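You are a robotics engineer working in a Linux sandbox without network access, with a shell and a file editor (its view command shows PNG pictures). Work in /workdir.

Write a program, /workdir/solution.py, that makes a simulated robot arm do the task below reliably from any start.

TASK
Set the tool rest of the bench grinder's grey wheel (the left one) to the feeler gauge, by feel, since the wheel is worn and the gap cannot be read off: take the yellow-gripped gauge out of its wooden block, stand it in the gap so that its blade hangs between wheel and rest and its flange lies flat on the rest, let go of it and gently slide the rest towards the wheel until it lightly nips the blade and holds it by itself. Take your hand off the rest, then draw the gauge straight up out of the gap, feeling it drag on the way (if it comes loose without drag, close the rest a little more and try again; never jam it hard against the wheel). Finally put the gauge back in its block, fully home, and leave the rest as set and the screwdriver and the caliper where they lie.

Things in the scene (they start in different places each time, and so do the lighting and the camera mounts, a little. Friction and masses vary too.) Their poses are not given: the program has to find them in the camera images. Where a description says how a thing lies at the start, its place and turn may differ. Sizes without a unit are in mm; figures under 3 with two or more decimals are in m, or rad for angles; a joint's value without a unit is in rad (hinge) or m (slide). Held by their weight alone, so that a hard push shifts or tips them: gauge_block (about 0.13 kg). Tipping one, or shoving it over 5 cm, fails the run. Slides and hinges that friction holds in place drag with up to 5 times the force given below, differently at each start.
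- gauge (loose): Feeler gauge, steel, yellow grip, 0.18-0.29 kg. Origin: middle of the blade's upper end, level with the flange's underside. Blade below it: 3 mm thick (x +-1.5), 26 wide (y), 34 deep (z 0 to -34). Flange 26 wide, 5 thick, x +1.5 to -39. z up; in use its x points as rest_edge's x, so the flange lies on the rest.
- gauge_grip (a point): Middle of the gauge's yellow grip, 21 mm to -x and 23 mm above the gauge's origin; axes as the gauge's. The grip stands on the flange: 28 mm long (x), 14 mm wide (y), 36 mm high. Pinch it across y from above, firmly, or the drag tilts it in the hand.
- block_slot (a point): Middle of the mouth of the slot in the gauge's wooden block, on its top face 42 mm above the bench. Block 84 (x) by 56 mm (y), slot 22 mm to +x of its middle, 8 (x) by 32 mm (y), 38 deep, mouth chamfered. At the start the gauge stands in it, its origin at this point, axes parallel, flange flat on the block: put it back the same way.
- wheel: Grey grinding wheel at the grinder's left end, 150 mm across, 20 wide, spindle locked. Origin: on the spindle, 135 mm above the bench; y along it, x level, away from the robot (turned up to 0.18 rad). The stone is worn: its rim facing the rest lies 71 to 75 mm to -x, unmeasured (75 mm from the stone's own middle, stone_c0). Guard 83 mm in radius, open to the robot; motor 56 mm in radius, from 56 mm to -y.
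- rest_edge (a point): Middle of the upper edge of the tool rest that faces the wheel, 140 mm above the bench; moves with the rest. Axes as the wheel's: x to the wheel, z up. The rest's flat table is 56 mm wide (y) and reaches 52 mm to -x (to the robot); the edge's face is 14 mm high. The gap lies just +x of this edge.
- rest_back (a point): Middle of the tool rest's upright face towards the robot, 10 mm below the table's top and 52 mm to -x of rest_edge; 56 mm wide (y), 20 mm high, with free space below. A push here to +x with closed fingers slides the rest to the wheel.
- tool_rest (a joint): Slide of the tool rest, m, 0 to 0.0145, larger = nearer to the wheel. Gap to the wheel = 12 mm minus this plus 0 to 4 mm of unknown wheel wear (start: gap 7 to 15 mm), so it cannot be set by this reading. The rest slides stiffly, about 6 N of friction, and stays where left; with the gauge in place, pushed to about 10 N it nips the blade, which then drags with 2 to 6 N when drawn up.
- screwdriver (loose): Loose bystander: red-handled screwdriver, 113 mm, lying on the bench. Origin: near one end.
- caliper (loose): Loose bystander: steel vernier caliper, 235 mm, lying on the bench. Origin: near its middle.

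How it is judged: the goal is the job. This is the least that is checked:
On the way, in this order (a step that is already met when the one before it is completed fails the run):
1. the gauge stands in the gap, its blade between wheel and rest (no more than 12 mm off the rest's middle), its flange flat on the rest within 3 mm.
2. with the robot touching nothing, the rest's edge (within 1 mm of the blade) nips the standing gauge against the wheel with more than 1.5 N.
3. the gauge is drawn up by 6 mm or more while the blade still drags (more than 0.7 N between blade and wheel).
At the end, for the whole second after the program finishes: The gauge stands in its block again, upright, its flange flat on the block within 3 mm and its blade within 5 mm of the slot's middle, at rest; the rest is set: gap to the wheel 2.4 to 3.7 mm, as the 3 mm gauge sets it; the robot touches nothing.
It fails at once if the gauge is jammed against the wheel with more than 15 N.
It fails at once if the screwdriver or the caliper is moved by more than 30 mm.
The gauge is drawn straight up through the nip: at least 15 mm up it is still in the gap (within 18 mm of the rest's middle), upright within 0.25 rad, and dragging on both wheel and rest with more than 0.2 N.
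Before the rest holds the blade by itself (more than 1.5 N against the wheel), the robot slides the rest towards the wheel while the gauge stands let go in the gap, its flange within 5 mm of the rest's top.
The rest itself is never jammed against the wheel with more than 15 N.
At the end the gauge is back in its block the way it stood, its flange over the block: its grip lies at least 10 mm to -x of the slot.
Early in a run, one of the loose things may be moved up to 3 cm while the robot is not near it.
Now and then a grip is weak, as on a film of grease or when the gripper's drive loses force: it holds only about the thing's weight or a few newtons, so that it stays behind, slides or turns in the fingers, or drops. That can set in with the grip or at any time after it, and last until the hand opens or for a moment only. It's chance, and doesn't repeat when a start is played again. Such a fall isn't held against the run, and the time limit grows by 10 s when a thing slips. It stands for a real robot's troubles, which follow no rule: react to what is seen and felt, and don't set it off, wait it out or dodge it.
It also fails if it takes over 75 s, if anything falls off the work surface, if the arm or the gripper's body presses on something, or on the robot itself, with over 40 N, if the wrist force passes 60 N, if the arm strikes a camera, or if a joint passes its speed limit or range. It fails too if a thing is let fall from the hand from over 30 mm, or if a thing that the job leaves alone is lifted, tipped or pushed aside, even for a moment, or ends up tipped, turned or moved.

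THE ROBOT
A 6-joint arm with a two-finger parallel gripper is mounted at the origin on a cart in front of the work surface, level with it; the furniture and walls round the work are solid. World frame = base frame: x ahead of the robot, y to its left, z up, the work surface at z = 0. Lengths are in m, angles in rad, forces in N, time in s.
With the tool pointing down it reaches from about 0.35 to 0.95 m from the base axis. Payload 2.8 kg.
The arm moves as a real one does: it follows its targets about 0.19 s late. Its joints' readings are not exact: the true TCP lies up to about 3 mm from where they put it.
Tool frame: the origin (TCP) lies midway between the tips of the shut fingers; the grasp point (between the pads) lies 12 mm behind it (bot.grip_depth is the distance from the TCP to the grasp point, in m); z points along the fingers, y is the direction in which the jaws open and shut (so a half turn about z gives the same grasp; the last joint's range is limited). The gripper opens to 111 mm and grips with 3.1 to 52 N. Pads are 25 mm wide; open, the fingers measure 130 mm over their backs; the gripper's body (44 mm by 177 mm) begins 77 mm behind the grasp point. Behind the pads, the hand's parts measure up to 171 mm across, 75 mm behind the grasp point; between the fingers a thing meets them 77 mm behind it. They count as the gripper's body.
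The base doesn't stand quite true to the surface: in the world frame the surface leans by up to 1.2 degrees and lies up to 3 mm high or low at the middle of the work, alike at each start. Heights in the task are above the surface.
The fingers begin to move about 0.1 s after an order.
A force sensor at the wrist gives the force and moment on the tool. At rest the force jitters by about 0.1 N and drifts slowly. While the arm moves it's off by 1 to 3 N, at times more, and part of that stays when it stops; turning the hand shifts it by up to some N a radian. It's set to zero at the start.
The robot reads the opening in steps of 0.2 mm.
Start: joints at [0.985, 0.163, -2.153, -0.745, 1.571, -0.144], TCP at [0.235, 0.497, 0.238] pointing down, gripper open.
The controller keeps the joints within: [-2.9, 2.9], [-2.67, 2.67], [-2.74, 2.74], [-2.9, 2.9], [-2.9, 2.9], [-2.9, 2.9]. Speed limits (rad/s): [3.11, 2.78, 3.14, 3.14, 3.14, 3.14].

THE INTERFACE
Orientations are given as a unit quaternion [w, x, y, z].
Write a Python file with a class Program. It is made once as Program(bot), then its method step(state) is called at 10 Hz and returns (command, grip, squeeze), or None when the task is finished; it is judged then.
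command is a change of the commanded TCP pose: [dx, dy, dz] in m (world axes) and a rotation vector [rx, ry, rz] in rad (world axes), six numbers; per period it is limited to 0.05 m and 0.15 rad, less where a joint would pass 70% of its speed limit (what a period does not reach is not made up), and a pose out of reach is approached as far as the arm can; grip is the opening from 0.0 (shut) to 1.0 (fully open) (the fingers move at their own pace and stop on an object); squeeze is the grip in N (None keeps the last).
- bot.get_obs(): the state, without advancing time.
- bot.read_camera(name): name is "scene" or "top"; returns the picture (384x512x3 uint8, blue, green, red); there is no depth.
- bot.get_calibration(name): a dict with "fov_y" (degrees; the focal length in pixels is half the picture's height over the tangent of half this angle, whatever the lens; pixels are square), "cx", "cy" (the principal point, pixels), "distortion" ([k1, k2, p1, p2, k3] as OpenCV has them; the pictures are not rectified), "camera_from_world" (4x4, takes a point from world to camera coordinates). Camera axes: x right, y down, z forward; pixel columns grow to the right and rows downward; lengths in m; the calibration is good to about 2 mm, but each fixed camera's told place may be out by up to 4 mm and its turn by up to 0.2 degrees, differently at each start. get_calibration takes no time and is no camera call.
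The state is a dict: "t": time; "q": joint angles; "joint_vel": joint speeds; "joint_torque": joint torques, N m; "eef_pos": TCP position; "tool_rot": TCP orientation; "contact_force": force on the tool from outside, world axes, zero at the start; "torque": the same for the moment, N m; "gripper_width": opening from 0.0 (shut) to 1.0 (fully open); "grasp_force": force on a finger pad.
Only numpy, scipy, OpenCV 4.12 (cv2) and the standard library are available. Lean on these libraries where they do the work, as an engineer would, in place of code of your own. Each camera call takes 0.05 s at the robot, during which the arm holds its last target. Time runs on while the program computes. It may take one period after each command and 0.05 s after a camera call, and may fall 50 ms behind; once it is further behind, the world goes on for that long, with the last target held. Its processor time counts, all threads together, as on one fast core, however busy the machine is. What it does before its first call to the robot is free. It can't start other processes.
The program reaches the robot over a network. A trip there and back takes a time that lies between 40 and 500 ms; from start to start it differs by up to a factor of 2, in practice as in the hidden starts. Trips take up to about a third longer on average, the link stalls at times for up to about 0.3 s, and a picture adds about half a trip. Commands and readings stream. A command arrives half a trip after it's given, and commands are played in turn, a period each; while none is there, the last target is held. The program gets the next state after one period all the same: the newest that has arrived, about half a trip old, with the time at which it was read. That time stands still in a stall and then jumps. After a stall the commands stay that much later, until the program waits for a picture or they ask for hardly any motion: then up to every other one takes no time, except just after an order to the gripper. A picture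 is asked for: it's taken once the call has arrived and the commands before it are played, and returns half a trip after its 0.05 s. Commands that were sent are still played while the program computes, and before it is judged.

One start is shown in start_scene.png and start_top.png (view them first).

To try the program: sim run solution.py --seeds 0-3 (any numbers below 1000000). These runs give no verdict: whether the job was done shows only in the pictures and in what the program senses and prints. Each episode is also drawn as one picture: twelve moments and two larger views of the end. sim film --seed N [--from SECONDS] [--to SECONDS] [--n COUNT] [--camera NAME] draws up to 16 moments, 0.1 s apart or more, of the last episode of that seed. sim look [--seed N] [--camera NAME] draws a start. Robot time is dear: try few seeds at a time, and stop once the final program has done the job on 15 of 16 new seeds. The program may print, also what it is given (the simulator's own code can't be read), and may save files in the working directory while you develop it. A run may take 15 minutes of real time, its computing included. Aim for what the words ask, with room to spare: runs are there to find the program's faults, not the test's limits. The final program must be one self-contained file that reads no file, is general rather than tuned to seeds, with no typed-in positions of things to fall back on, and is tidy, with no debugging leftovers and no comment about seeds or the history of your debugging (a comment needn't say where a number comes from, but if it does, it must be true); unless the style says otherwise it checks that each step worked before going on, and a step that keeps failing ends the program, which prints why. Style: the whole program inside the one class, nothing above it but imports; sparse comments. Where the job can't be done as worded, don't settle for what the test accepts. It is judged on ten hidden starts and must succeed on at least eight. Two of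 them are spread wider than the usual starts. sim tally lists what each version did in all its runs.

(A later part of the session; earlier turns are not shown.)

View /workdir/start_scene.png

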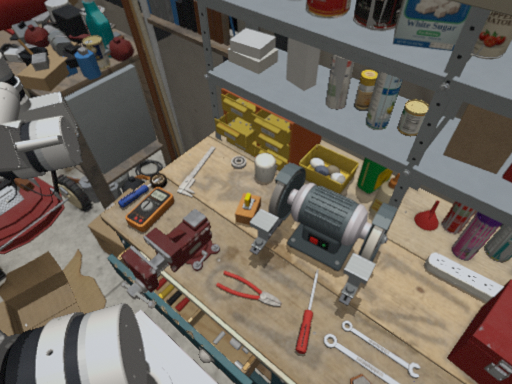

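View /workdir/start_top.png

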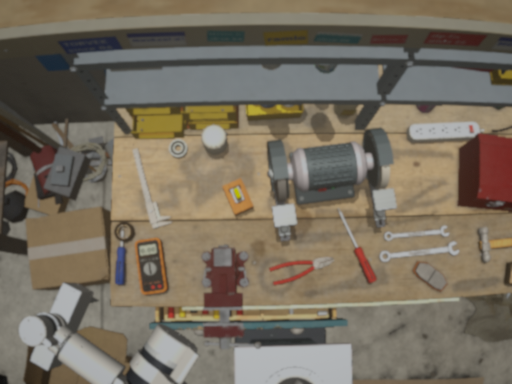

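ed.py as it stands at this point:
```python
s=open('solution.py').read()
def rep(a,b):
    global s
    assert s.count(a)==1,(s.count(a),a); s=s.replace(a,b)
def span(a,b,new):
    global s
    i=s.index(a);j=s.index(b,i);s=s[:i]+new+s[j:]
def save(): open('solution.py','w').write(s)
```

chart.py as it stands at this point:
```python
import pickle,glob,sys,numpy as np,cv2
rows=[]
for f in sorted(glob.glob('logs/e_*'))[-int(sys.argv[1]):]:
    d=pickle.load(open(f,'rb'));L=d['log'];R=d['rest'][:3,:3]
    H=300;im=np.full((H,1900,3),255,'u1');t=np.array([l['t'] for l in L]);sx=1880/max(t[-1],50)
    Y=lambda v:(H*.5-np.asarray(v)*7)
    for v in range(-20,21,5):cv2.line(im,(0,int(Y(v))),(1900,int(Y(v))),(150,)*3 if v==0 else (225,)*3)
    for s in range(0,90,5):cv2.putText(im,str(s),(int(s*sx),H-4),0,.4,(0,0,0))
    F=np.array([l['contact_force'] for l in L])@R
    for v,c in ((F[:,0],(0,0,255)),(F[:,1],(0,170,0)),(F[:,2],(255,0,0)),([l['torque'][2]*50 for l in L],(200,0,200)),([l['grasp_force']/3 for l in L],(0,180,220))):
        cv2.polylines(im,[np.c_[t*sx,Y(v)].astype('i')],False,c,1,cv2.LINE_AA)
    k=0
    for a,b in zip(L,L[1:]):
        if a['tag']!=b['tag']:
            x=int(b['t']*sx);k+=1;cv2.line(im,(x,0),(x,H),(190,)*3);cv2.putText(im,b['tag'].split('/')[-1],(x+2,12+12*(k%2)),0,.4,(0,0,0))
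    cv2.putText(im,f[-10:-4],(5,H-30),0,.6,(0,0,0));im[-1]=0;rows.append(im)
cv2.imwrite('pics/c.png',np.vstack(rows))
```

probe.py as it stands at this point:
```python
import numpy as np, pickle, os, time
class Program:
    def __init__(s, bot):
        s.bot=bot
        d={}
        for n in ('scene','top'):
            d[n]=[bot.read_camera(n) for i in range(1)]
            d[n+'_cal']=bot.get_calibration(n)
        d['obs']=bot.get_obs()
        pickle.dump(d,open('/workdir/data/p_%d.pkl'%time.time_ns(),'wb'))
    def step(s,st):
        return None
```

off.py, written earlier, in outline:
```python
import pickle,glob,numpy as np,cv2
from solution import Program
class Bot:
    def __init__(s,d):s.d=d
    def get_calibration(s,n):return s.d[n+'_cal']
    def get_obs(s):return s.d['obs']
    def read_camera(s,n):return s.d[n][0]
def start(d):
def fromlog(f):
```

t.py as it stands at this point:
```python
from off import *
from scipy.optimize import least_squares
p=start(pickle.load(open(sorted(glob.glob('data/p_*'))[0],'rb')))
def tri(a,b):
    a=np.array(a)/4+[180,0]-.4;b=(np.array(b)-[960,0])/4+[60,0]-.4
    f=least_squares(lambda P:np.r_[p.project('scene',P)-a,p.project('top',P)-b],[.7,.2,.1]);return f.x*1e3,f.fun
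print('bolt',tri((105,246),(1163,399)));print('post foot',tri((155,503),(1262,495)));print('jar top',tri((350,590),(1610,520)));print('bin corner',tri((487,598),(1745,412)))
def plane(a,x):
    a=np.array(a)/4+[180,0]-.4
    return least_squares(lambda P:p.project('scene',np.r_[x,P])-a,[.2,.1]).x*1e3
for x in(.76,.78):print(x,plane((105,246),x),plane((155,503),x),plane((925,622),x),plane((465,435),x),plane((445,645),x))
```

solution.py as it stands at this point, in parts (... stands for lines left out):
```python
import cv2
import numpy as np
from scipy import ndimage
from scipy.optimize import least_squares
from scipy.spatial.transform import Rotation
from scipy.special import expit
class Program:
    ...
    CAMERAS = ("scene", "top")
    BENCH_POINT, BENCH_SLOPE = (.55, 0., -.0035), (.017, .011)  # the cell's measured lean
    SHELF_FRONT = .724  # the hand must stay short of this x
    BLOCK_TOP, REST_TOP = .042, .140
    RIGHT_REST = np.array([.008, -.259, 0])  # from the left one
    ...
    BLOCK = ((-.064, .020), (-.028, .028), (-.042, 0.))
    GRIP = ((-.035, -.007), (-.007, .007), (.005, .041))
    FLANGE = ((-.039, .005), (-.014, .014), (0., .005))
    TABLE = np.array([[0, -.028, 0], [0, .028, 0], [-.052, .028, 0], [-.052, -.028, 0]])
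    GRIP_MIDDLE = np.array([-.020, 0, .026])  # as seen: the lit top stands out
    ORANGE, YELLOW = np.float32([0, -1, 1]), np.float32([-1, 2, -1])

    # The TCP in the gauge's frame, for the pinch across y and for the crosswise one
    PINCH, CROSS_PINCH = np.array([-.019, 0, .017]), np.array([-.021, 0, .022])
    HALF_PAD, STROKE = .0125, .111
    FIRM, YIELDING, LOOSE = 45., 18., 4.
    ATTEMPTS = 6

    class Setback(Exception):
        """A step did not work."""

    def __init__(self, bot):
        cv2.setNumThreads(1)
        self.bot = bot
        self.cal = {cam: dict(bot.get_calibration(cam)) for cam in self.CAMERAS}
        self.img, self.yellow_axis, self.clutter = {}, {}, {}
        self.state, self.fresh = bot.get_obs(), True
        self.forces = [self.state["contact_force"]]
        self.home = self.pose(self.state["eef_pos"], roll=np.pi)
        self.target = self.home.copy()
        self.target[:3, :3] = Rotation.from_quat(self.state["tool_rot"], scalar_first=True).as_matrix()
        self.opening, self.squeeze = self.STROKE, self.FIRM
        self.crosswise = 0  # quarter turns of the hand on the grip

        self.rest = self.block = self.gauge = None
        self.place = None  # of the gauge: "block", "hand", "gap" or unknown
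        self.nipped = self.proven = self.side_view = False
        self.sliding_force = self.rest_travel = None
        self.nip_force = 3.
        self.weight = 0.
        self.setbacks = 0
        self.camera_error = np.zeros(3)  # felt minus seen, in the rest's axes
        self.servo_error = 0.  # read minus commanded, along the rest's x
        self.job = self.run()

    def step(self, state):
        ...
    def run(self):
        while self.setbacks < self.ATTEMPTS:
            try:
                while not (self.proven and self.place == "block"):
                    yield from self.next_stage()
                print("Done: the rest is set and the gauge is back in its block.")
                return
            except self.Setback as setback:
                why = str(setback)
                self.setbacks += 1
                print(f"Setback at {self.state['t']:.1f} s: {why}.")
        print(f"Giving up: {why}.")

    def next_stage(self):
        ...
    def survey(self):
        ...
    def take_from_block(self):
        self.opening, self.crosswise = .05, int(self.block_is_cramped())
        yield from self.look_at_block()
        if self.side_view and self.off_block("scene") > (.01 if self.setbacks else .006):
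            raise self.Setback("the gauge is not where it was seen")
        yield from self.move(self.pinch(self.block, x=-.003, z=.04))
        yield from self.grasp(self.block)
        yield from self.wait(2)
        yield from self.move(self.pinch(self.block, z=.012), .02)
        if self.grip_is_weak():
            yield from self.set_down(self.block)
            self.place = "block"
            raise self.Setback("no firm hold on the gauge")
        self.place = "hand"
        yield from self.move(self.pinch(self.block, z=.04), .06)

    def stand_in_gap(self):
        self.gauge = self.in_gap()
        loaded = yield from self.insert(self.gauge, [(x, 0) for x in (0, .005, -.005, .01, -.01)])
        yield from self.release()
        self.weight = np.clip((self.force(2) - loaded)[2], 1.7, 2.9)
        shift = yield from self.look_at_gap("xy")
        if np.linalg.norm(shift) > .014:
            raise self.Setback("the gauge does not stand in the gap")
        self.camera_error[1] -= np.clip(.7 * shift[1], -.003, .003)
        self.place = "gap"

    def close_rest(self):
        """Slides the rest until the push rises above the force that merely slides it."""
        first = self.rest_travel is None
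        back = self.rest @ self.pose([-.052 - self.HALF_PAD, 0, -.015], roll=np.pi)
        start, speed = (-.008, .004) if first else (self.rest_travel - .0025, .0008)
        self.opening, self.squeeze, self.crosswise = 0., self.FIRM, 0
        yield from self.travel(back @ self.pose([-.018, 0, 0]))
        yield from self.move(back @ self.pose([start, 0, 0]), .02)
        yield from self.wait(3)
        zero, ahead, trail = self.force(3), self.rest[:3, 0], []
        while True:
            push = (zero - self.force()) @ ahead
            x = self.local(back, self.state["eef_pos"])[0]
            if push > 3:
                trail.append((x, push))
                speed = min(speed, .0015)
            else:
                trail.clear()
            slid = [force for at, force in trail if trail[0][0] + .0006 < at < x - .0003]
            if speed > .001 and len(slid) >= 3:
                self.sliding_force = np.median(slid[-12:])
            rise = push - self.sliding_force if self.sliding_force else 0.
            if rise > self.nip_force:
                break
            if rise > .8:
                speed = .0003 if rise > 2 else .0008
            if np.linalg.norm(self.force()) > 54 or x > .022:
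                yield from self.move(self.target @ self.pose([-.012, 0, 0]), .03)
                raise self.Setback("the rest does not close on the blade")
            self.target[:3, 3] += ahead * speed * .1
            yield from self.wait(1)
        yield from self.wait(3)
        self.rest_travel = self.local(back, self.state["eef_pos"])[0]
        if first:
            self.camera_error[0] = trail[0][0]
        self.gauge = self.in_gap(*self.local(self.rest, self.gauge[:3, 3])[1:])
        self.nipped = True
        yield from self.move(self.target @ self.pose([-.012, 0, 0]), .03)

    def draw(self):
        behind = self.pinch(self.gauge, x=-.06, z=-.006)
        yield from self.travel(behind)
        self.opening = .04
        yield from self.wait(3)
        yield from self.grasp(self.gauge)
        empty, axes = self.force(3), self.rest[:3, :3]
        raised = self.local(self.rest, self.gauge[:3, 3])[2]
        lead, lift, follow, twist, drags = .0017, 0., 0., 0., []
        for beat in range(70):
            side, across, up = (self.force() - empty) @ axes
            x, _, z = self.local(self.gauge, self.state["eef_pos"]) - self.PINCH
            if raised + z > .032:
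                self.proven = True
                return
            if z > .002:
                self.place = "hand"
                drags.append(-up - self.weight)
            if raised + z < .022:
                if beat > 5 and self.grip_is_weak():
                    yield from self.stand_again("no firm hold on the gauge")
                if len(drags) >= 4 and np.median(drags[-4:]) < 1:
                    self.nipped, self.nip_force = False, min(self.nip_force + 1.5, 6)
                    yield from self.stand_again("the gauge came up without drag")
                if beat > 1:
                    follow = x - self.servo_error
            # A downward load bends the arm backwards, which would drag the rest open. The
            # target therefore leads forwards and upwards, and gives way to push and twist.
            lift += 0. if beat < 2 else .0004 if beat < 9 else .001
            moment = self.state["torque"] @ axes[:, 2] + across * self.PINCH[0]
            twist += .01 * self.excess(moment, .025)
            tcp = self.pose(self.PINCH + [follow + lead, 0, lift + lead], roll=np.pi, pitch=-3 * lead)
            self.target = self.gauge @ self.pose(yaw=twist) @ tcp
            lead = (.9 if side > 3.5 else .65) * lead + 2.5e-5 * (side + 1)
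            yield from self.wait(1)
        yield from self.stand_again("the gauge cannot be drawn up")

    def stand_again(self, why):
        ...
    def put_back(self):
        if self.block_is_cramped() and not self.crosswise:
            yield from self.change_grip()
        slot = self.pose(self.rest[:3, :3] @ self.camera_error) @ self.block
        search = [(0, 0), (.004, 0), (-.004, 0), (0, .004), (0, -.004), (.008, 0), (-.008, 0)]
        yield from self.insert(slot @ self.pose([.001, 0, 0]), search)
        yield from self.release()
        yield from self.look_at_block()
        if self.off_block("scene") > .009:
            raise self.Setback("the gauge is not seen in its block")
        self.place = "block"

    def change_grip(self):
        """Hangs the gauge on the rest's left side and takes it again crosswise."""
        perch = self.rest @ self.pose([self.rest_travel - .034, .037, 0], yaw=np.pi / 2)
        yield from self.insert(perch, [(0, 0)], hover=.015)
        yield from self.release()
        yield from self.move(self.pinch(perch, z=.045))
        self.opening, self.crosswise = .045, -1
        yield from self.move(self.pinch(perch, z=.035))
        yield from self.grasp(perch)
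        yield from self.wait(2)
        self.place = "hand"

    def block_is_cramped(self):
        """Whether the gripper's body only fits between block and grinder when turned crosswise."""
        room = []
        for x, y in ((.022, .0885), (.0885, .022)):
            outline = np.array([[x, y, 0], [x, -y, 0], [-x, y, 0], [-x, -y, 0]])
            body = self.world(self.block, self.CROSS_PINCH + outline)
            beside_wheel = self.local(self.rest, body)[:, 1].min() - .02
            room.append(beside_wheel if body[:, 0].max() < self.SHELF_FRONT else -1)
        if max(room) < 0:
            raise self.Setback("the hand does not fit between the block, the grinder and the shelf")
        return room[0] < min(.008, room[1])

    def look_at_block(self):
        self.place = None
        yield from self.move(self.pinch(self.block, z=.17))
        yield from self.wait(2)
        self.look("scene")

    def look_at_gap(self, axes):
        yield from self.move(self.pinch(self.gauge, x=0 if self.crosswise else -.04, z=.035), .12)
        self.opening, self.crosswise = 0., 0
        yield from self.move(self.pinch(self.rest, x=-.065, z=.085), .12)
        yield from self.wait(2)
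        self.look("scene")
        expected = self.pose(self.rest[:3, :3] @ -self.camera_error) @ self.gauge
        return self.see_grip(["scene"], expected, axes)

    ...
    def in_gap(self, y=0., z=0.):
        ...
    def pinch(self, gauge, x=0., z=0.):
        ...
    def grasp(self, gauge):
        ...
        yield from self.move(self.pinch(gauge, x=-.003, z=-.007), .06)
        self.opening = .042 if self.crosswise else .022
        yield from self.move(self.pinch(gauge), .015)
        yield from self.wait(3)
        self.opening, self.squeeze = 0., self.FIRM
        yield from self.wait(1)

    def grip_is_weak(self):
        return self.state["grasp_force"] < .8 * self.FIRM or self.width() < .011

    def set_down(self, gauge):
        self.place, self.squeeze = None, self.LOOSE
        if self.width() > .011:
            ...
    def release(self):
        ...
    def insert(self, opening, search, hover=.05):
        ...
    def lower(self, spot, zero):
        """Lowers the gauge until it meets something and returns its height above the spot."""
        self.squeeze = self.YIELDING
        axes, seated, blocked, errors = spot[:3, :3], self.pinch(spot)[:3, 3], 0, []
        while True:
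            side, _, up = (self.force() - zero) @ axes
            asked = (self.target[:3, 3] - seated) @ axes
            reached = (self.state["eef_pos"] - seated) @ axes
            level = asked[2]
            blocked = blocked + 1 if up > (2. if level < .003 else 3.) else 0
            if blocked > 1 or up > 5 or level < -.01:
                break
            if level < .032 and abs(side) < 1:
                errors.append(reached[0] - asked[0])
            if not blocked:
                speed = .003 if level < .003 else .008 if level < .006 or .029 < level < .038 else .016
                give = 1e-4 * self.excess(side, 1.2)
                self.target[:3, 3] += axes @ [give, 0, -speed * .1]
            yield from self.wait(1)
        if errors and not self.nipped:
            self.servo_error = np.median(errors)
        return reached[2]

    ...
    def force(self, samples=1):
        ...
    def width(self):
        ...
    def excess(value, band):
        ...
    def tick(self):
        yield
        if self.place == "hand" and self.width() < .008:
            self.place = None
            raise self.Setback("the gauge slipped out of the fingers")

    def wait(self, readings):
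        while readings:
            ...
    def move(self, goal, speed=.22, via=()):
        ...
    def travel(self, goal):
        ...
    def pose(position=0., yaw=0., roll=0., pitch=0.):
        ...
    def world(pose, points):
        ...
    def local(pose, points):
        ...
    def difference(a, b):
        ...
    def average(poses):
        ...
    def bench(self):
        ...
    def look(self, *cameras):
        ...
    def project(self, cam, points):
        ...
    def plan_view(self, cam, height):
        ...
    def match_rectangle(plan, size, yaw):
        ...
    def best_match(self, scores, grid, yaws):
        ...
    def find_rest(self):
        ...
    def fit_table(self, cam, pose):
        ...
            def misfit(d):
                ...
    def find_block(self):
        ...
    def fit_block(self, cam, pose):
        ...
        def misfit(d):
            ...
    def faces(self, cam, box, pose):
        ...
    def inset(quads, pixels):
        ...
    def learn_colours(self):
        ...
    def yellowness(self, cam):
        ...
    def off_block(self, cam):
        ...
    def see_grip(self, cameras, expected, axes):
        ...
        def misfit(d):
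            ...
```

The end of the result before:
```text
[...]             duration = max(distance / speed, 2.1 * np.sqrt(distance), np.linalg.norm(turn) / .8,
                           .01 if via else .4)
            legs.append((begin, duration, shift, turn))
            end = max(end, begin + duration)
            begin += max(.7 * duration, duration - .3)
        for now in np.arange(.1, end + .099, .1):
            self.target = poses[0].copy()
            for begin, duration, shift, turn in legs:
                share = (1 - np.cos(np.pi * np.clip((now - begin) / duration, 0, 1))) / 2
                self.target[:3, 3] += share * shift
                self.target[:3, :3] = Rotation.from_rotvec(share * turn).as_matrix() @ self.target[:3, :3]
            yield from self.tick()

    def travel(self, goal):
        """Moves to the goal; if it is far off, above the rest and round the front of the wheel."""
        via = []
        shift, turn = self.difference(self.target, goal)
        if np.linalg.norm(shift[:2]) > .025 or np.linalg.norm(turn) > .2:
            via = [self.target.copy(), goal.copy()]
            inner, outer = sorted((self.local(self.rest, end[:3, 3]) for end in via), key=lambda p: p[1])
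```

```bash
cd /workdir; python3 - <<'E'
from ed import *
rep("        self.squeeze = self.YIELDING\n        axes, seated","        axes, seated")
rep("            if level < .032 and abs(side) < 1:","            if reached[2] < .028:\n                self.squeeze = self.YIELDING\n            if level < .032 and abs(side) < 1:")
rep(".003 if level < .003 else .008 if level < .006 or .029 < level < .038 else .016",".003 if level < .003 else .016 if .006 < level < .029 else .008")
rep("FIRM, YIELDING, LOOSE = 45., 18., 4.","HARDEST, FIRM, YIELDING, LOOSE = 52., 45., 18., 4.")
rep('''            raise self.Setback("the gauge slipped out of the fingers")
''','''            raise self.Setback("the gauge slipped out of the fingers")
        if self.place == "hand" and self.squeeze == self.FIRM and self.grip_is_weak():
            self.squeeze = self.HARDEST
''')
rep("(-.008, .004) if first","(-.01, .004) if first");rep("self.pose([-.018, 0, 0])","self.pose([-.02, 0, 0])");rep("x > .022:","x > .025:")
rep("            if rise > .8:\n","            if rise > .8 or speed < .001:\n")
rep("        self.nipped = True\n",'''        self.nipped = True
        nip = (zero - self.force()) @ ahead - self.sliding_force
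        print(f"The rest slid with {self.sliding_force:.1f} N and nips with about {nip:.1f} N.")
''')
rep("""                self.proven = True
                return""","""                self.proven = True
                print(f"The blade dragged with {np.median(drags):.1f} N.")
                return""")
rep("""            if z > .002:
                self.place = "hand"
                drags.append(-up - self.weight)
""","")
rep("""            if raised + z > .032:""","""            if z > .002:
                self.place = "hand"
                drags.append(-up - self.weight)
            if drags and raised + z > .032:""")
save()
E
cat solution.py devtail.py > dev.py; (sim run dev.py --seeds 117-117; sim run dev.py --seeds 200-202) | grep -v 'printed\|seen  '; python3 chart.py 4
```

View /workdir/pics/c.png

```text
seed 117: ran (62.63 s, 0.34 s of it while the program computed)
  peaks (forces smoothed over 0.04 s; joint_speed as a share of its limit): {'wrist_N': 20.77, 'joint_speed': 0.43}
      seen take_from_block/look_at_block [1.5 0.9 0. ]
      seat 1.2
      seen stand_in_gap/look_at_gap [-3.1  2.3  0. ]
    The rest slid with 9.8 N and nips with about 6.1 N.
      slide 9.8 nip 7.0 travel 14.4 camerr [ 3.5 -1.6  0. ] servo 0.26 weight 2.2
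    The blade dragged with 6.9 N.
      draw Fx -4.8..2.8 Tz 0.03; 15-22mm: drag 7.0 Fx -1.6
      seat 0.6
      seat -0.2
      seen put_back/look_at_block [-1.2 -0.7  0. ]
    Done: the rest is set and the gauge is back in its block.
    /workdir/logs/e_1799219074107691828.pkl
seed 117 drawn, picture: /workdir/pics/film_68_117.png
1 run
seed 200: ran (60.18 s, 0.33 s of it while the program computed)
  peaks (forces smoothed over 0.04 s; joint_speed as a share of its limit): {'wrist_N': 23.4, 'joint_speed': 0.42}
      seen take_from_block/look_at_block [0.7 0.3 0. ]
      seat 0.6
      seen stand_in_gap/look_at_gap [0.1 0.5 0. ]
    The rest slid with 10.3 N and nips with about 7.1 N.
      slide 10.3 nip 7.7 travel 8.0 camerr [-0.1 -0.3  0. ] servo 0.26 weight 2.9
    The blade dragged with 10.0 N.
      draw Fx -4.7..7.1 Tz 0.11; 15-22mm: drag 11.6 Fx -1.7
      seat 0.6
      seat 4.1
      seen put_back/look_at_block [0.8 1.6 0. ]
    Done: the rest is set and the gauge is back in its block.
    /workdir/logs/e_1799219112751563929.pkl
seed 201: ran (45.88 s, 0.29 s of it while the program computed)
  peaks (forces smoothed over 0.04 s; joint_speed as a share of its limit): {'wrist_N': 23.73, 'joint_speed': 0.32}
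      seen take_from_block/look_at_block [-2.2 -0.2  0. ]
      seat 0.8
      seen stand_in_gap/look_at_gap [1.4 4.4 0. ]
    The rest slid with 12.2 N and nips with about 6.2 N.
      slide 12.2 nip 5.9 travel 5.7 camerr [-1.8 -3.   0. ] servo 0.24 weight 1.9
    The blade dragged with 7.2 N.
      draw Fx -3.4..2.4 Tz 0.04; 15-22mm: drag 7.2 Fx -0.7
      seat 0.1
      seen put_back/look_at_block [-2.5  0.1  0. ]
    Done: the rest is set and the gauge is back in its block.
    /workdir/logs/e_1799219104352299791.pkl
seed 202: ran (49.08 s, 0.31 s of it while the program computed)
  peaks (forces smoothed over 0.04 s; joint_speed as a share of its limit): {'wrist_N': 22.29, 'joint_speed': 0.37}
      seen take_from_block/look_at_block [-3.  -0.6  0. ]
      seat 1.1
      seen stand_in_gap/look_at_gap [2.  1.9 0. ]
    The rest slid with 11.7 N and nips with about 5.5 N.
      slide 11.7 nip 5.9 travel 7.4 camerr [-1.3 -1.4  0. ] servo 0.26 weight 2.6
    The blade dragged with 6.8 N.
      draw Fx -4.2..2.1 Tz 0.08; 15-22mm: drag 6.8 Fx -1.1
      seat -0.1
      seen put_back/look_at_block [-4.9 -0.5  0. ]
    Done: the rest is set and the gauge is back in its block.
    /workdir/logs/e_1799219105478159976.pkl
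seed 200 drawn, picture: /workdir/pics/film_71_200.png
seed 201 drawn, picture: /workdir/pics/film_71_201.png
seed 202 drawn, picture: /workdir/pics/film_71_202.png
3 run
```

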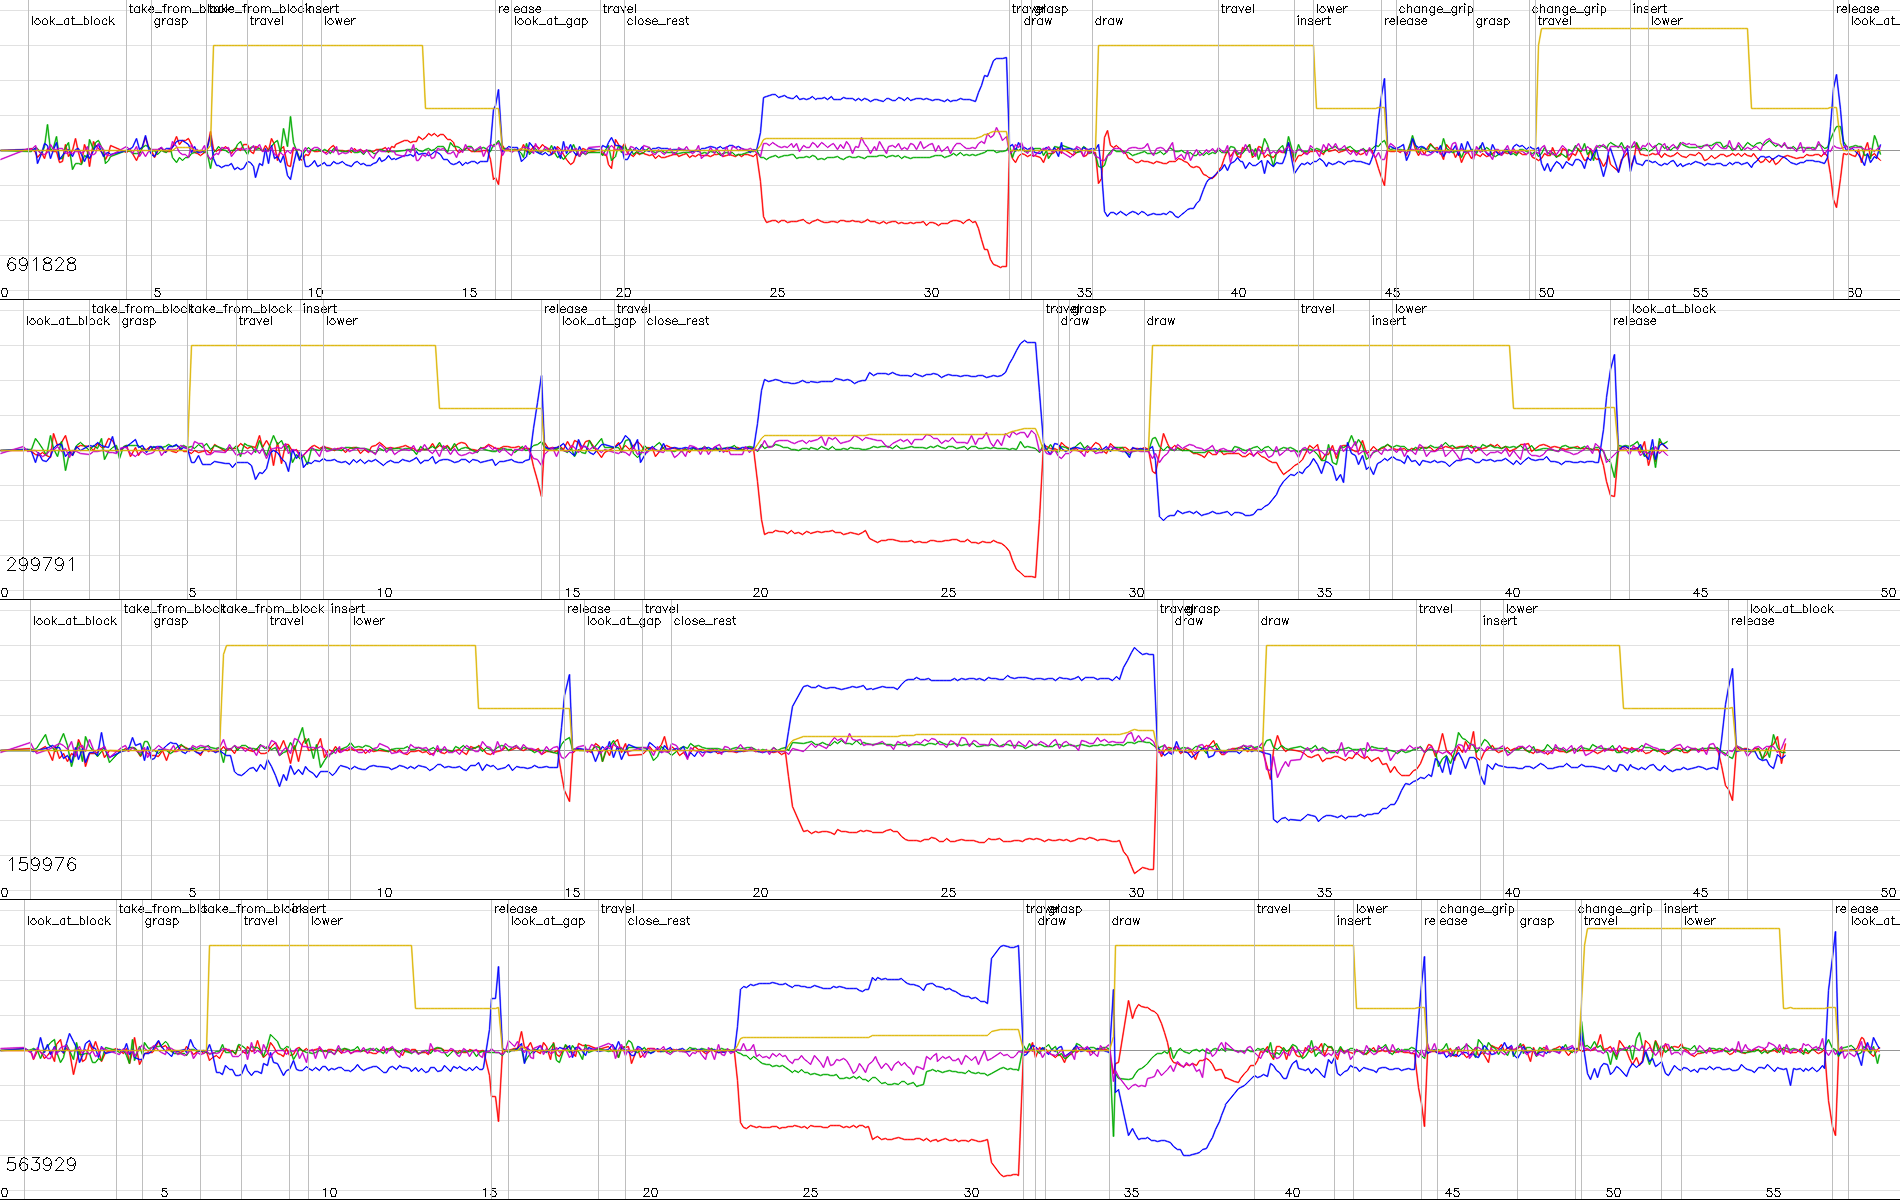

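```bash
cd /workdir; python3 - <<'E'
from ed import *
rep('''        shift = yield from self.look_at_gap("xy")''','''        if self.crosswise:  # centre it while it is still loose
            yield from self.regrasp(self.gauge, 0)
            yield from self.release()
        shift = yield from self.look_at_gap("xy")''')
span("        yield from self.move(self.pinch(perch, z=.045))",'        self.place = "hand"',"        yield from self.regrasp(perch, -1)\n")
rep("    def grip_is_weak(self):",'''    def regrasp(self, gauge, crosswise):
        yield from self.move(self.pose([0, 0, .04]) @ self.target)
        self.opening, self.crosswise = .045, crosswise
        yield from self.move(self.pinch(gauge, z=.037))
        yield from self.grasp(gauge)
        yield from self.wait(4)

    def grip_is_weak(self):''')
rep("x=0 if self.crosswise else -.04, z=.035), .12)\n        self.opening, self.crosswise = 0., 0","x=-.04, z=.035), .12)\n        self.opening = 0.")
save()
E
cat solution.py devtail.py > dev.py; sim run dev.py --seeds 200-200 | grep -v 'printed\|seen  '
cat >> dev.py <<'E'
Dev=Program
class Program(Dev):
    def close_rest(s):
        first=s.rest_travel is None
        if first:s.nip_force=.9
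        yield from super().close_rest()
        if first:s.nip_force=3.
E
sim run dev.py --seeds 201-201 | grep -v 'printed\|seen  '; python3 chart.py 2
```

View /workdir/pics/c.png

```text
seed 200: ran (63.49 s, 0.29 s of it while the program computed)
  peaks (forces smoothed over 0.04 s; joint_speed as a share of its limit): {'wrist_N': 21.39, 'joint_speed': 0.42}
      seen take_from_block/look_at_block [0.7 0.4 0. ]
      seat 0.6
      seen stand_in_gap/look_at_gap [-0.1  2.3  0. ]
    The rest slid with 11.4 N and nips with about 5.3 N.
      slide 11.4 nip 5.2 travel 8.0 camerr [ 0.3 -1.6  0. ] servo 0.26 weight 2.9
    The blade dragged with 6.0 N.
      draw Fx -6.0..6.6 Tz 0.08; 15-22mm: drag 6.7 Fx -2.9
      seat 0.5
      seat 0.2
      seen put_back/look_at_block [1.  0.4 0. ]
    Done: the rest is set and the gauge is back in its block.
    /workdir/logs/e_1799219166249297843.pkl
seed 200 drawn, picture: /workdir/pics/film_72_200.png
1 run
seed 201: ran (60.57 s, 0.28 s of it while the program computed)
  peaks (forces smoothed over 0.04 s; joint_speed as a share of its limit): {'wrist_N': 25.3, 'joint_speed': 0.32}
      seen take_from_block/look_at_block [-2.3 -0.2  0. ]
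      seat 0.8
      seen stand_in_gap/look_at_gap [1.3 4.3 0. ]
    The rest slid with 12.2 N and nips with about 1.1 N.
      slide 12.2 nip 1.0 travel 3.1 camerr [-1.8 -3.   0. ] servo 0.24 weight 2.0
      seen draw/draw/stand_again/look_at_gap [0.  0.  1.9]
    Setback at 31.2 s: the gauge came up without drag.
    The rest slid with 12.2 N and nips with about 8.0 N.
      slide 12.2 nip 7.7 travel 5.7 camerr [-1.8 -3.   0. ] servo 0.24 weight 2.0
    The blade dragged with 9.2 N.
      draw Fx -4.6..5.8 Tz 0.06; 15-22mm: drag 9.5 Fx -0.7
      seat 0.2
      seen put_back/look_at_block [-2.5  0.1  0. ]
    Done: the rest is set and the gauge is back in its block.
    /workdir/logs/e_1799219204788172888.pkl
seed 201 drawn, picture: /workdir/pics/film_73_201.png
1 run
```

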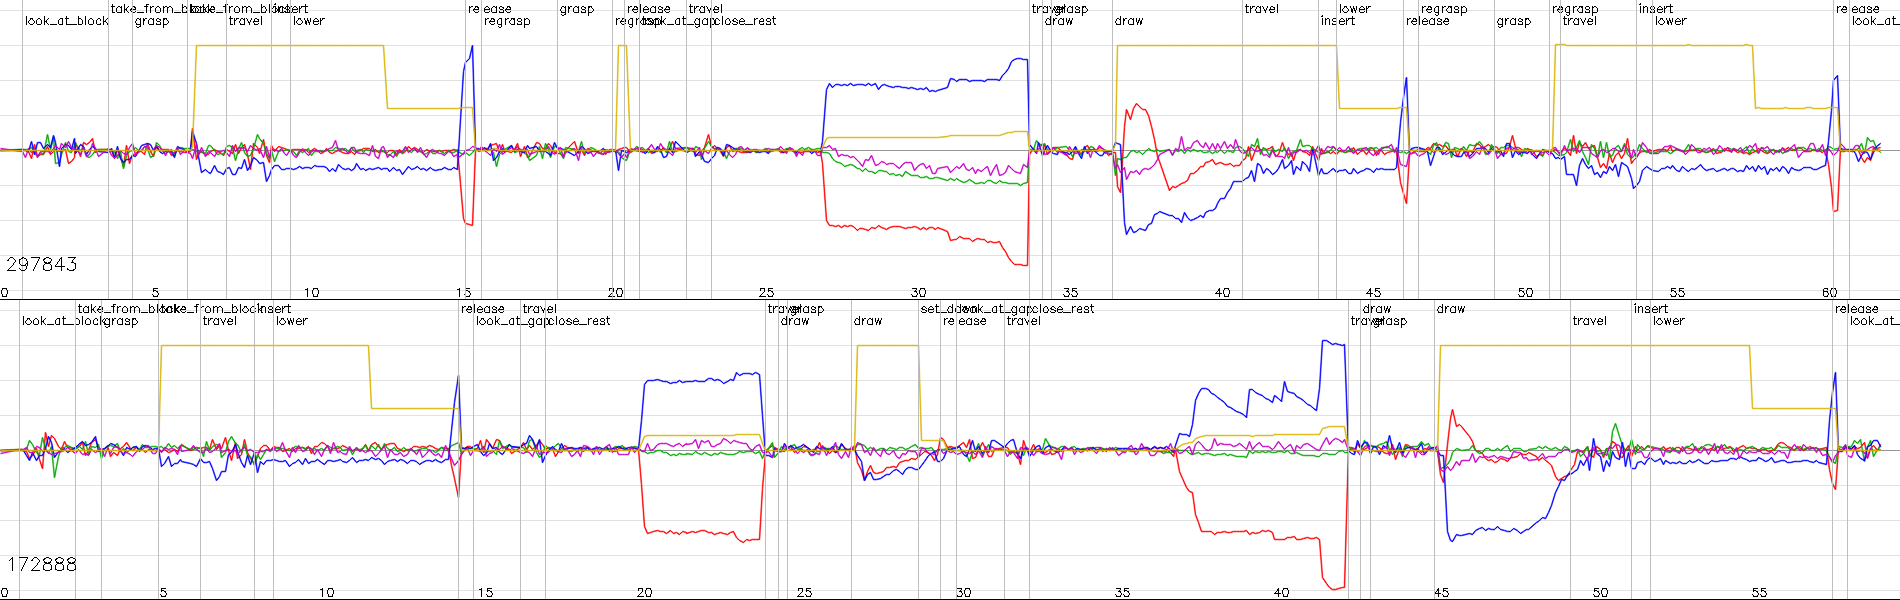

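```bash
cd /workdir; python3 - <<'E'
from ed import *
rep("np.median(drags[-4:]) < 1:","np.median(drags[-4:]) < 1 + .25 * abs(side):")
save()
E
sim run solution.py --seeds 300-303; sim run solution.py --seeds 304-307
```

```text
seed 300: ran (48.59 s, 0.31 s of it while the program computed)
  peaks (forces smoothed over 0.04 s; joint_speed as a share of its limit): {'wrist_N': 21.17, 'joint_speed': 0.32}
  printed:
    The rest slid with 11.8 N and nips with about 4.5 N.
    The blade dragged with 4.6 N.
    Done: the rest is set and the gauge is back in its block.
seed 301: ran (59.36 s, 0.39 s of it while the program computed)
  peaks (forces smoothed over 0.04 s; joint_speed as a share of its limit): {'wrist_N': 23.0, 'joint_speed': 0.38}
  printed:
    The rest slid with 12.0 N and nips with about 5.4 N.
    Setback at 35.1 s: the gauge slipped out of the fingers.
    The blade dragged with 6.7 N.
    Done: the rest is set and the gauge is back in its block.
seed 302: ran (48.41 s, 0.3 s of it while the program computed)
  peaks (forces smoothed over 0.04 s; joint_speed as a share of its limit): {'wrist_N': 21.7, 'joint_speed': 0.33}
  printed:
    The rest slid with 12.3 N and nips with about 4.2 N.
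    The blade dragged with 5.2 N.
    Done: the rest is set and the gauge is back in its block.
seed 303: ran (45.26 s, 0.32 s of it while the program computed)
  peaks (forces smoothed over 0.04 s; joint_speed as a share of its limit): {'wrist_N': 23.41, 'joint_speed': 0.34}
  printed:
    The rest slid with 12.2 N and nips with about 5.9 N.
    The blade dragged with 6.1 N.
    Done: the rest is set and the gauge is back in its block.
seed 300 drawn, picture: /workdir/pics/film_77_300.png
seed 301 drawn, picture: /workdir/pics/film_77_301.png
seed 302 drawn, picture: /workdir/pics/film_77_302.png
seed 303 drawn, picture: /workdir/pics/film_77_303.png
4 run
seed 304: ran (1.93 s, 0.33 s of it while the program computed)
  peaks (forces smoothed over 0.04 s; joint_speed as a share of its limit): {'wrist_N': 0.02, 'joint_speed': 0.0}
  printed:
    Setback at 0.0 s: the hand does not fit between the block, the grinder and the shelf.
    Setback at 0.0 s: the hand does not fit between the block, the grinder and the shelf.
    Setback at 0.0 s: the hand does not fit between the block, the grinder and the shelf.
    Setback at 0.0 s: the hand does not fit between the block, the grinder and the shelf.
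    Setback at 0.0 s: the hand does not fit between the block, the grinder and the shelf.
    Setback at 0.0 s: the hand does not fit between the block, the grinder and the shelf.
    Giving up: the hand does not fit between the block, the grinder and the shelf.
seed 305: ran (49.43 s, 0.34 s of it while the program computed)
  peaks (forces smoothed over 0.04 s; joint_speed as a share of its limit): {'wrist_N': 23.25, 'joint_speed': 0.34}
  printed:
    The rest slid with 11.8 N and nips with about 6.1 N.
    The blade dragged with 6.6 N.
    Done: the rest is set and the gauge is back in its block.
seed 306: ran (47.41 s, 0.33 s of it while the program computed)
  peaks (forces smoothed over 0.04 s; joint_speed as a share of its limit): {'wrist_N': 22.37, 'joint_speed': 0.39}
  printed:
    The rest slid with 12.0 N and nips with about 3.8 N.
    The blade dragged with 6.3 N.
    Done: the rest is set and the gauge is back in its block.
seed 307: ran (46.22 s, 0.33 s of it while the program computed)
  peaks (forces smoothed over 0.04 s; joint_speed as a share of its limit): {'wrist_N': 25.28, 'joint_speed': 0.37}
  printed:
    The rest slid with 14.0 N and nips with about 5.8 N.
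    The blade dragged with 8.8 N.
    Done: the rest is set and the gauge is back in its block.
seed 305 drawn, picture: /workdir/pics/film_81_305.png
seed 306 drawn, picture: /workdir/pics/film_81_306.png
seed 307 drawn, picture: /workdir/pics/film_81_307.png
4 run
```

```bash
cd /workdir; sim run probe.py --seeds 304-304 | tail -1; cat > t.py <<'E'
from off import *
yaw=lambda P:np.arctan2(P[1,0],P[0,0])
fs=sorted(glob.glob('data/p_*'));T=[]
for p in [start(pickle.load(open(fs[i],'rb'))) for i in(-1,36,29)]+[fromlog(glob.glob('logs/*297843*')[0])[1]]:
    print(p.block[:3,3]*1e3,yaw(p.block),'rel',p.local(p.rest,p.block[:3,3])*1e3,yaw(p.block)-yaw(p.rest))
    for x,y in((.022,.0885),(.0885,.022)):
        b=p.world(p.block,p.CROSS_PINCH+np.array([[x,y,0],[x,-y,0],[-x,y,0],[-x,-y,0]]));print('   ',p.local(p.rest,b)[:,1].min()*1e3,b[:,0].max()*1e3)
    T.append(cv2.resize(p.img['top'][100:240,190:330],None,fx=3.4,fy=3.4,interpolation=2).clip(0,255).astype('u1'))
cv2.imwrite('pics/z.png',np.hstack(T))
d=pickle.load(open(sorted(glob.glob('logs/e_*'))[0],'rb'));p=fromlog(sorted(glob.glob('logs/e_*'))[0])[1]
tag,c,st,im=d['pics'][12]
from scipy.spatial.transform import Rotation as R
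H=np.eye(4);H[:3,:3]=R.from_quat(st['tool_rot'],scalar_first=True).as_matrix();H[:3,3]=st['eef_pos']
u=p.project(c,H[:3,3]).astype(int)-[70,120];o=cv2.resize(im[u[1]:u[1]+140,u[0]:u[0]+140],None,fx=6,fy=6,interpolation=2)
for h,col in((.089,(255,0,0)),(.16,(0,0,255))):
    Q=p.project(c,p.world(H,np.array([[.022,.0885,-h],[.022,-.0885,-h],[-.022,-.0885,-h],[-.022,.0885,-h]])));cv2.polylines(o,[((Q-u+.5)*6).astype('i')],True,col,1)
cv2.imwrite('pics/y.png',o)
E
python3 t.py
```

View /workdir/pics/z.png

View /workdir/pics/y.png

View /workdir/pics/film_77_301.png

```text
1 run
[528.  117.5  39.4] -0.36674484887893916 rel [ -2.6  64.  -98. ] -0.4159748381069545
    -17.31898765236266 560.224313795085
    16.6393987857232 598.4674432452714
[666.6 119.4  41.8] -0.001094123258976848 rel [113.9  58.  -98. ] 0.022637006475772513
    -31.492461807508974 667.2913418631668
    33.48539020970726 733.7213987273688
[651.   85.2  41.2] -0.39208722108043403 rel [155.3  86.2 -98. ] -0.4667096926633799
    6.724278848028635 685.344148195826
    36.19150878817726 721.398083829583
[614.  114.6  40.9] -0.10412460384790397 rel [ 44.2  85.8 -98. ] 0.014483325909294714
    -3.2740207602906692 623.8260425204214
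    62.25593680319564 683.0596811168055
```

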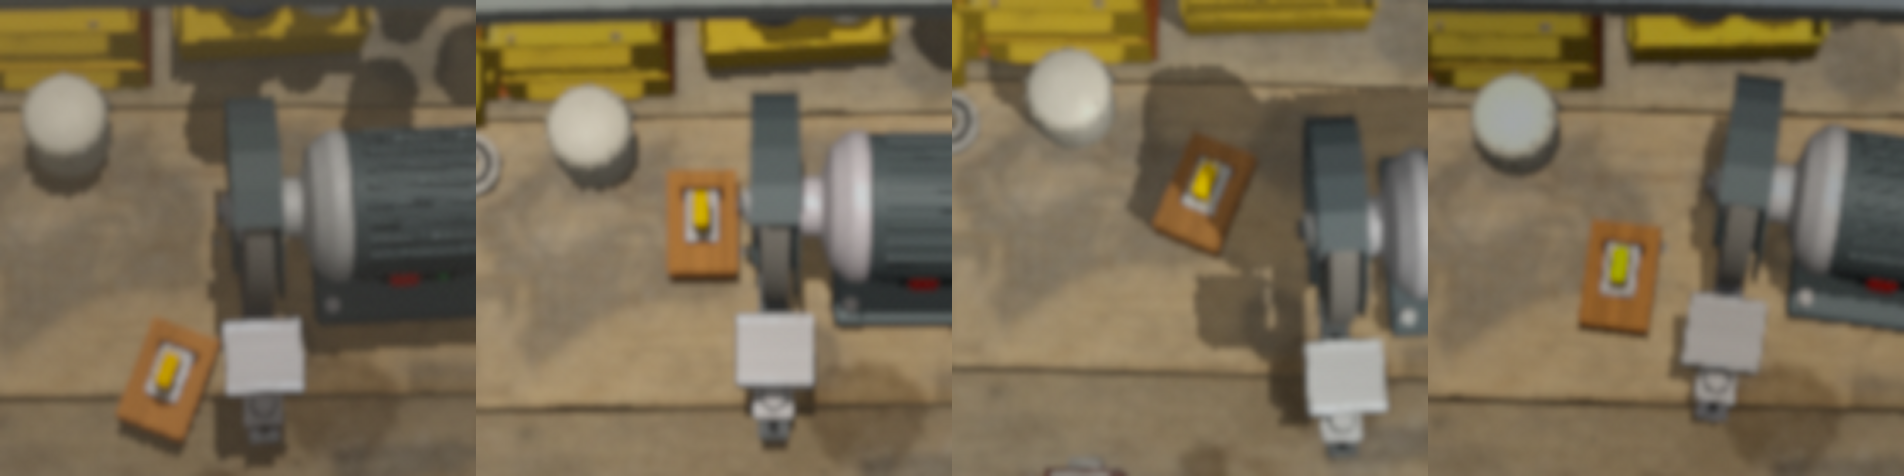

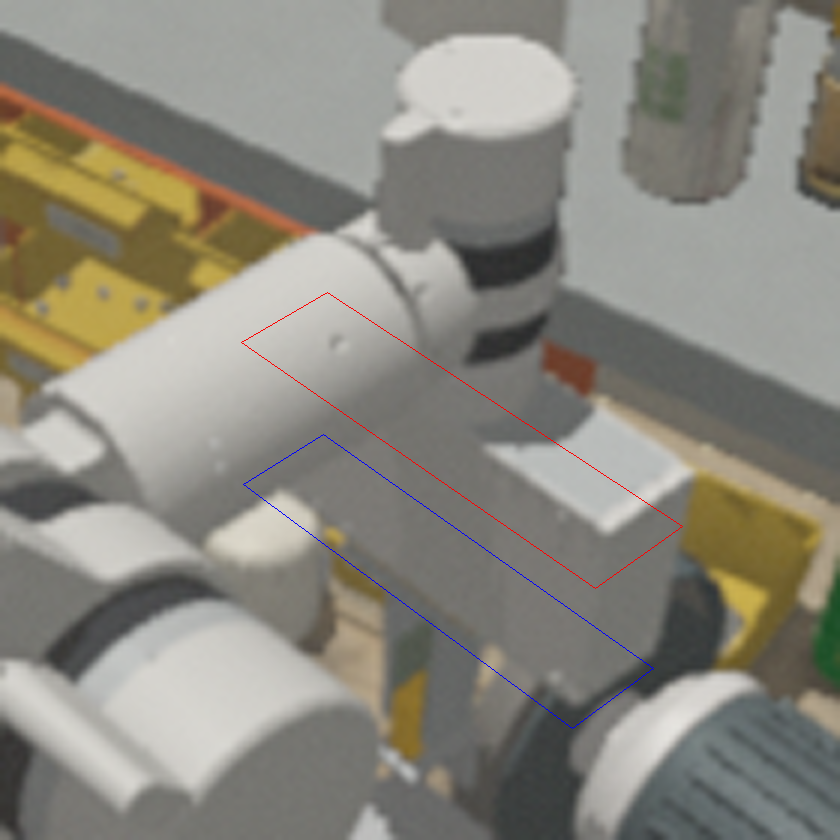

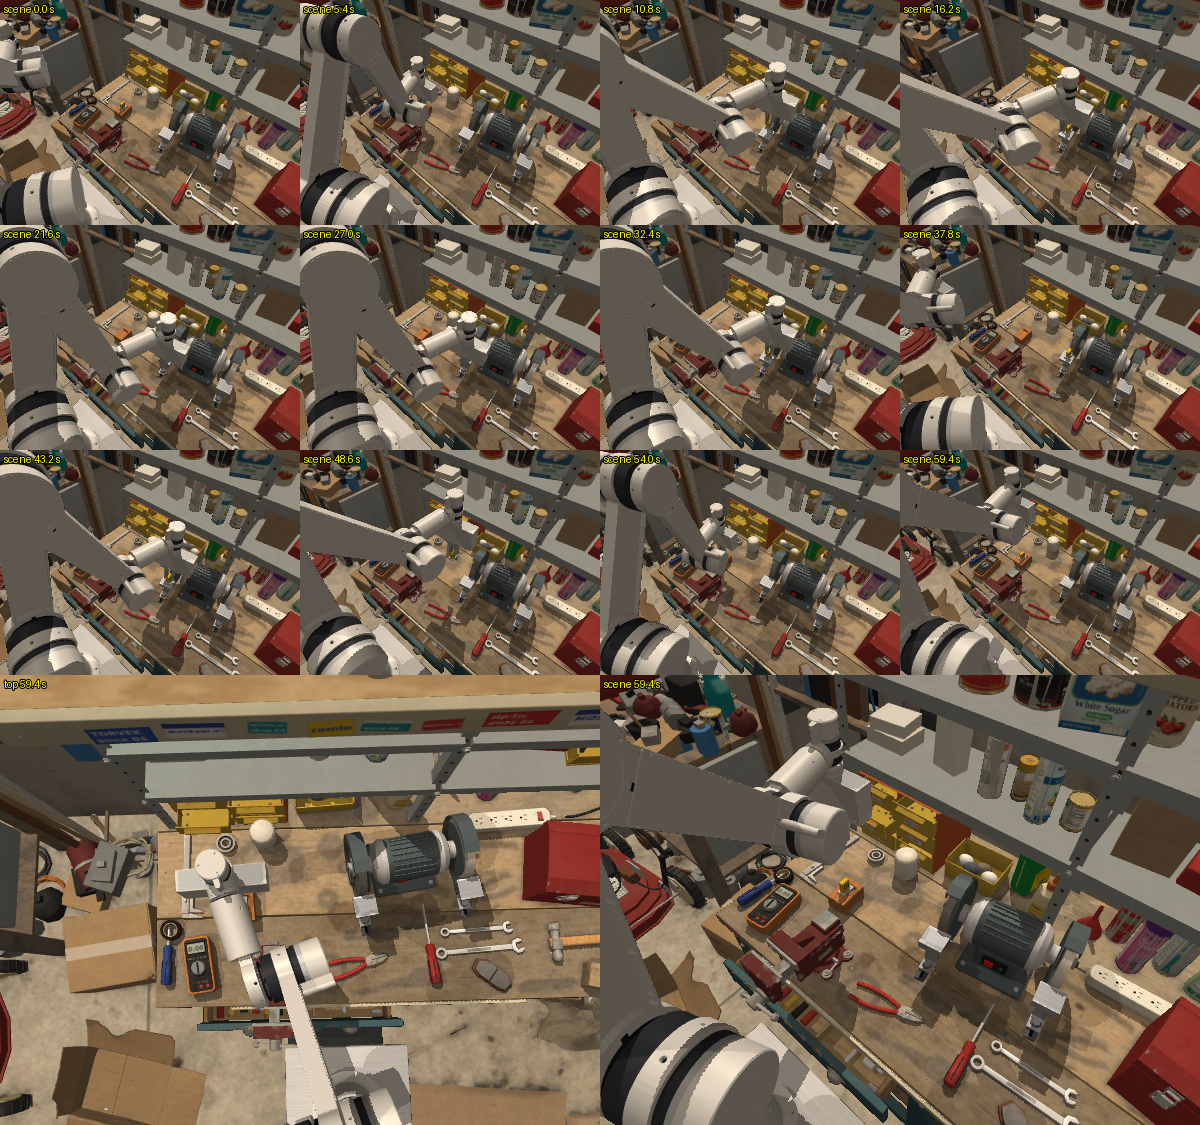

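```bash
cd /workdir; python3 - <<'E'
from ed import *
span("    def block_is_cramped","    def look_at_block",'''    def plan_grip(self):
        """Picks the pinch with which the gripper's body clears grinder and shelf at the block."""
        square = np.mgrid[-1:1:31j, -1:1:31j, 0:1].reshape(3, -1).T
        bodies = [self.world(self.block, self.CROSS_PINCH + square * half)
                  for half in ([.022, .0885, 0], [.0885, .022, 0])]
        room = []
        for body in bodies:
            x, y, _ = self.local(self.rest, body).T
            from_wheel = np.maximum(y - .02, .003 - x).min()
            room.append(from_wheel if body[:, 0].max() < self.SHELF_FRONT else -1)
        if max(room) < 0:
            raise self.Impasse("the hand does not fit between the block, the grinder and the shelf")
        self.cramped = room[0] < min(.008, room[1])
        over_rest = not self.cramped and self.local(self.rest, bodies[0])[:, 1].min() < .036
        self.tcp = self.HIGH_PINCH if over_rest else self.PINCH

''')
s=s.replace("self.PINCH","self.tcp").replace("if over_rest else self.tcp","if over_rest else self.PINCH")
import ed; ed.s=ed.s.replace("self.PINCH","self.tcp").replace("if over_rest else self.tcp","if over_rest else self.PINCH")
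rep("tcp = self.pose(self.tcp + [follow","hand = self.pose(self.tcp + [follow");rep("self.pose(yaw=twist) @ tcp","self.pose(yaw=twist) @ hand")
rep("    PINCH, CROSS_PINCH = np.array([-.019, 0, .017]), np.array([-.021, 0, .022])\n","    PINCH, HIGH_PINCH = np.array([-.019, 0, .017]), np.array([-.019, 0, .024])\n    CROSS_PINCH = np.array([-.021, 0, .022])\n")
rep("for the pinch across y and","for the pinches across y and")
rep("        self.opening, self.crosswise = .05, int(self.block_is_cramped())\n","        self.plan_grip()\n        self.opening, self.crosswise = (.05, 1) if self.cramped else (.038, 0)\n")
rep("if self.block_is_cramped() and","if self.cramped and")
rep("        self.crosswise = 0  #","        self.tcp = self.PINCH\n        self.crosswise = 0  #")
rep("self.side_view = False","self.side_view = self.cramped = False")
rep('''        """A step did not work."""
''','''        """A step did not work."""

    class Impasse(Exception):
        """Trying again would not help."""
''')
rep('''        print(f"Giving up''','''            except self.Impasse as impasse:
                why = str(impasse)
                break
        print(f"Giving up''')
save()
E
cat solution.py devtail.py > dev.py; sim run dev.py --seeds 304-304 | grep -v 'printed\|seen  '; python3 chart.py 1
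```

View /workdir/pics/c.png

```text
seed 304: ran (49.38 s, 0.32 s of it while the program computed)
  peaks (forces smoothed over 0.04 s; joint_speed as a share of its limit): {'wrist_N': 20.69, 'joint_speed': 0.42}
      seen take_from_block/look_at_block [-2.2  0.1  0. ]
      seat -0.8
      seen stand_in_gap/look_at_gap [1.8 4.2 0. ]
    The rest slid with 9.9 N and nips with about 5.9 N.
      slide 9.9 nip 6.2 travel 9.6 camerr [-0.8 -2.9  0. ] servo 0.31 weight 2.9
    The blade dragged with 5.5 N.
      draw Fx -3.7..3.6 Tz 0.11; 15-22mm: drag 6.1 Fx -1.7
      seat 0.7
      seen put_back/look_at_block [-0.1  1.7  0. ]
    Done: the rest is set and the gauge is back in its block.
    /workdir/logs/e_1799219481702240922.pkl
seed 304 drawn, picture: /workdir/pics/film_83_304.png
1 run
```

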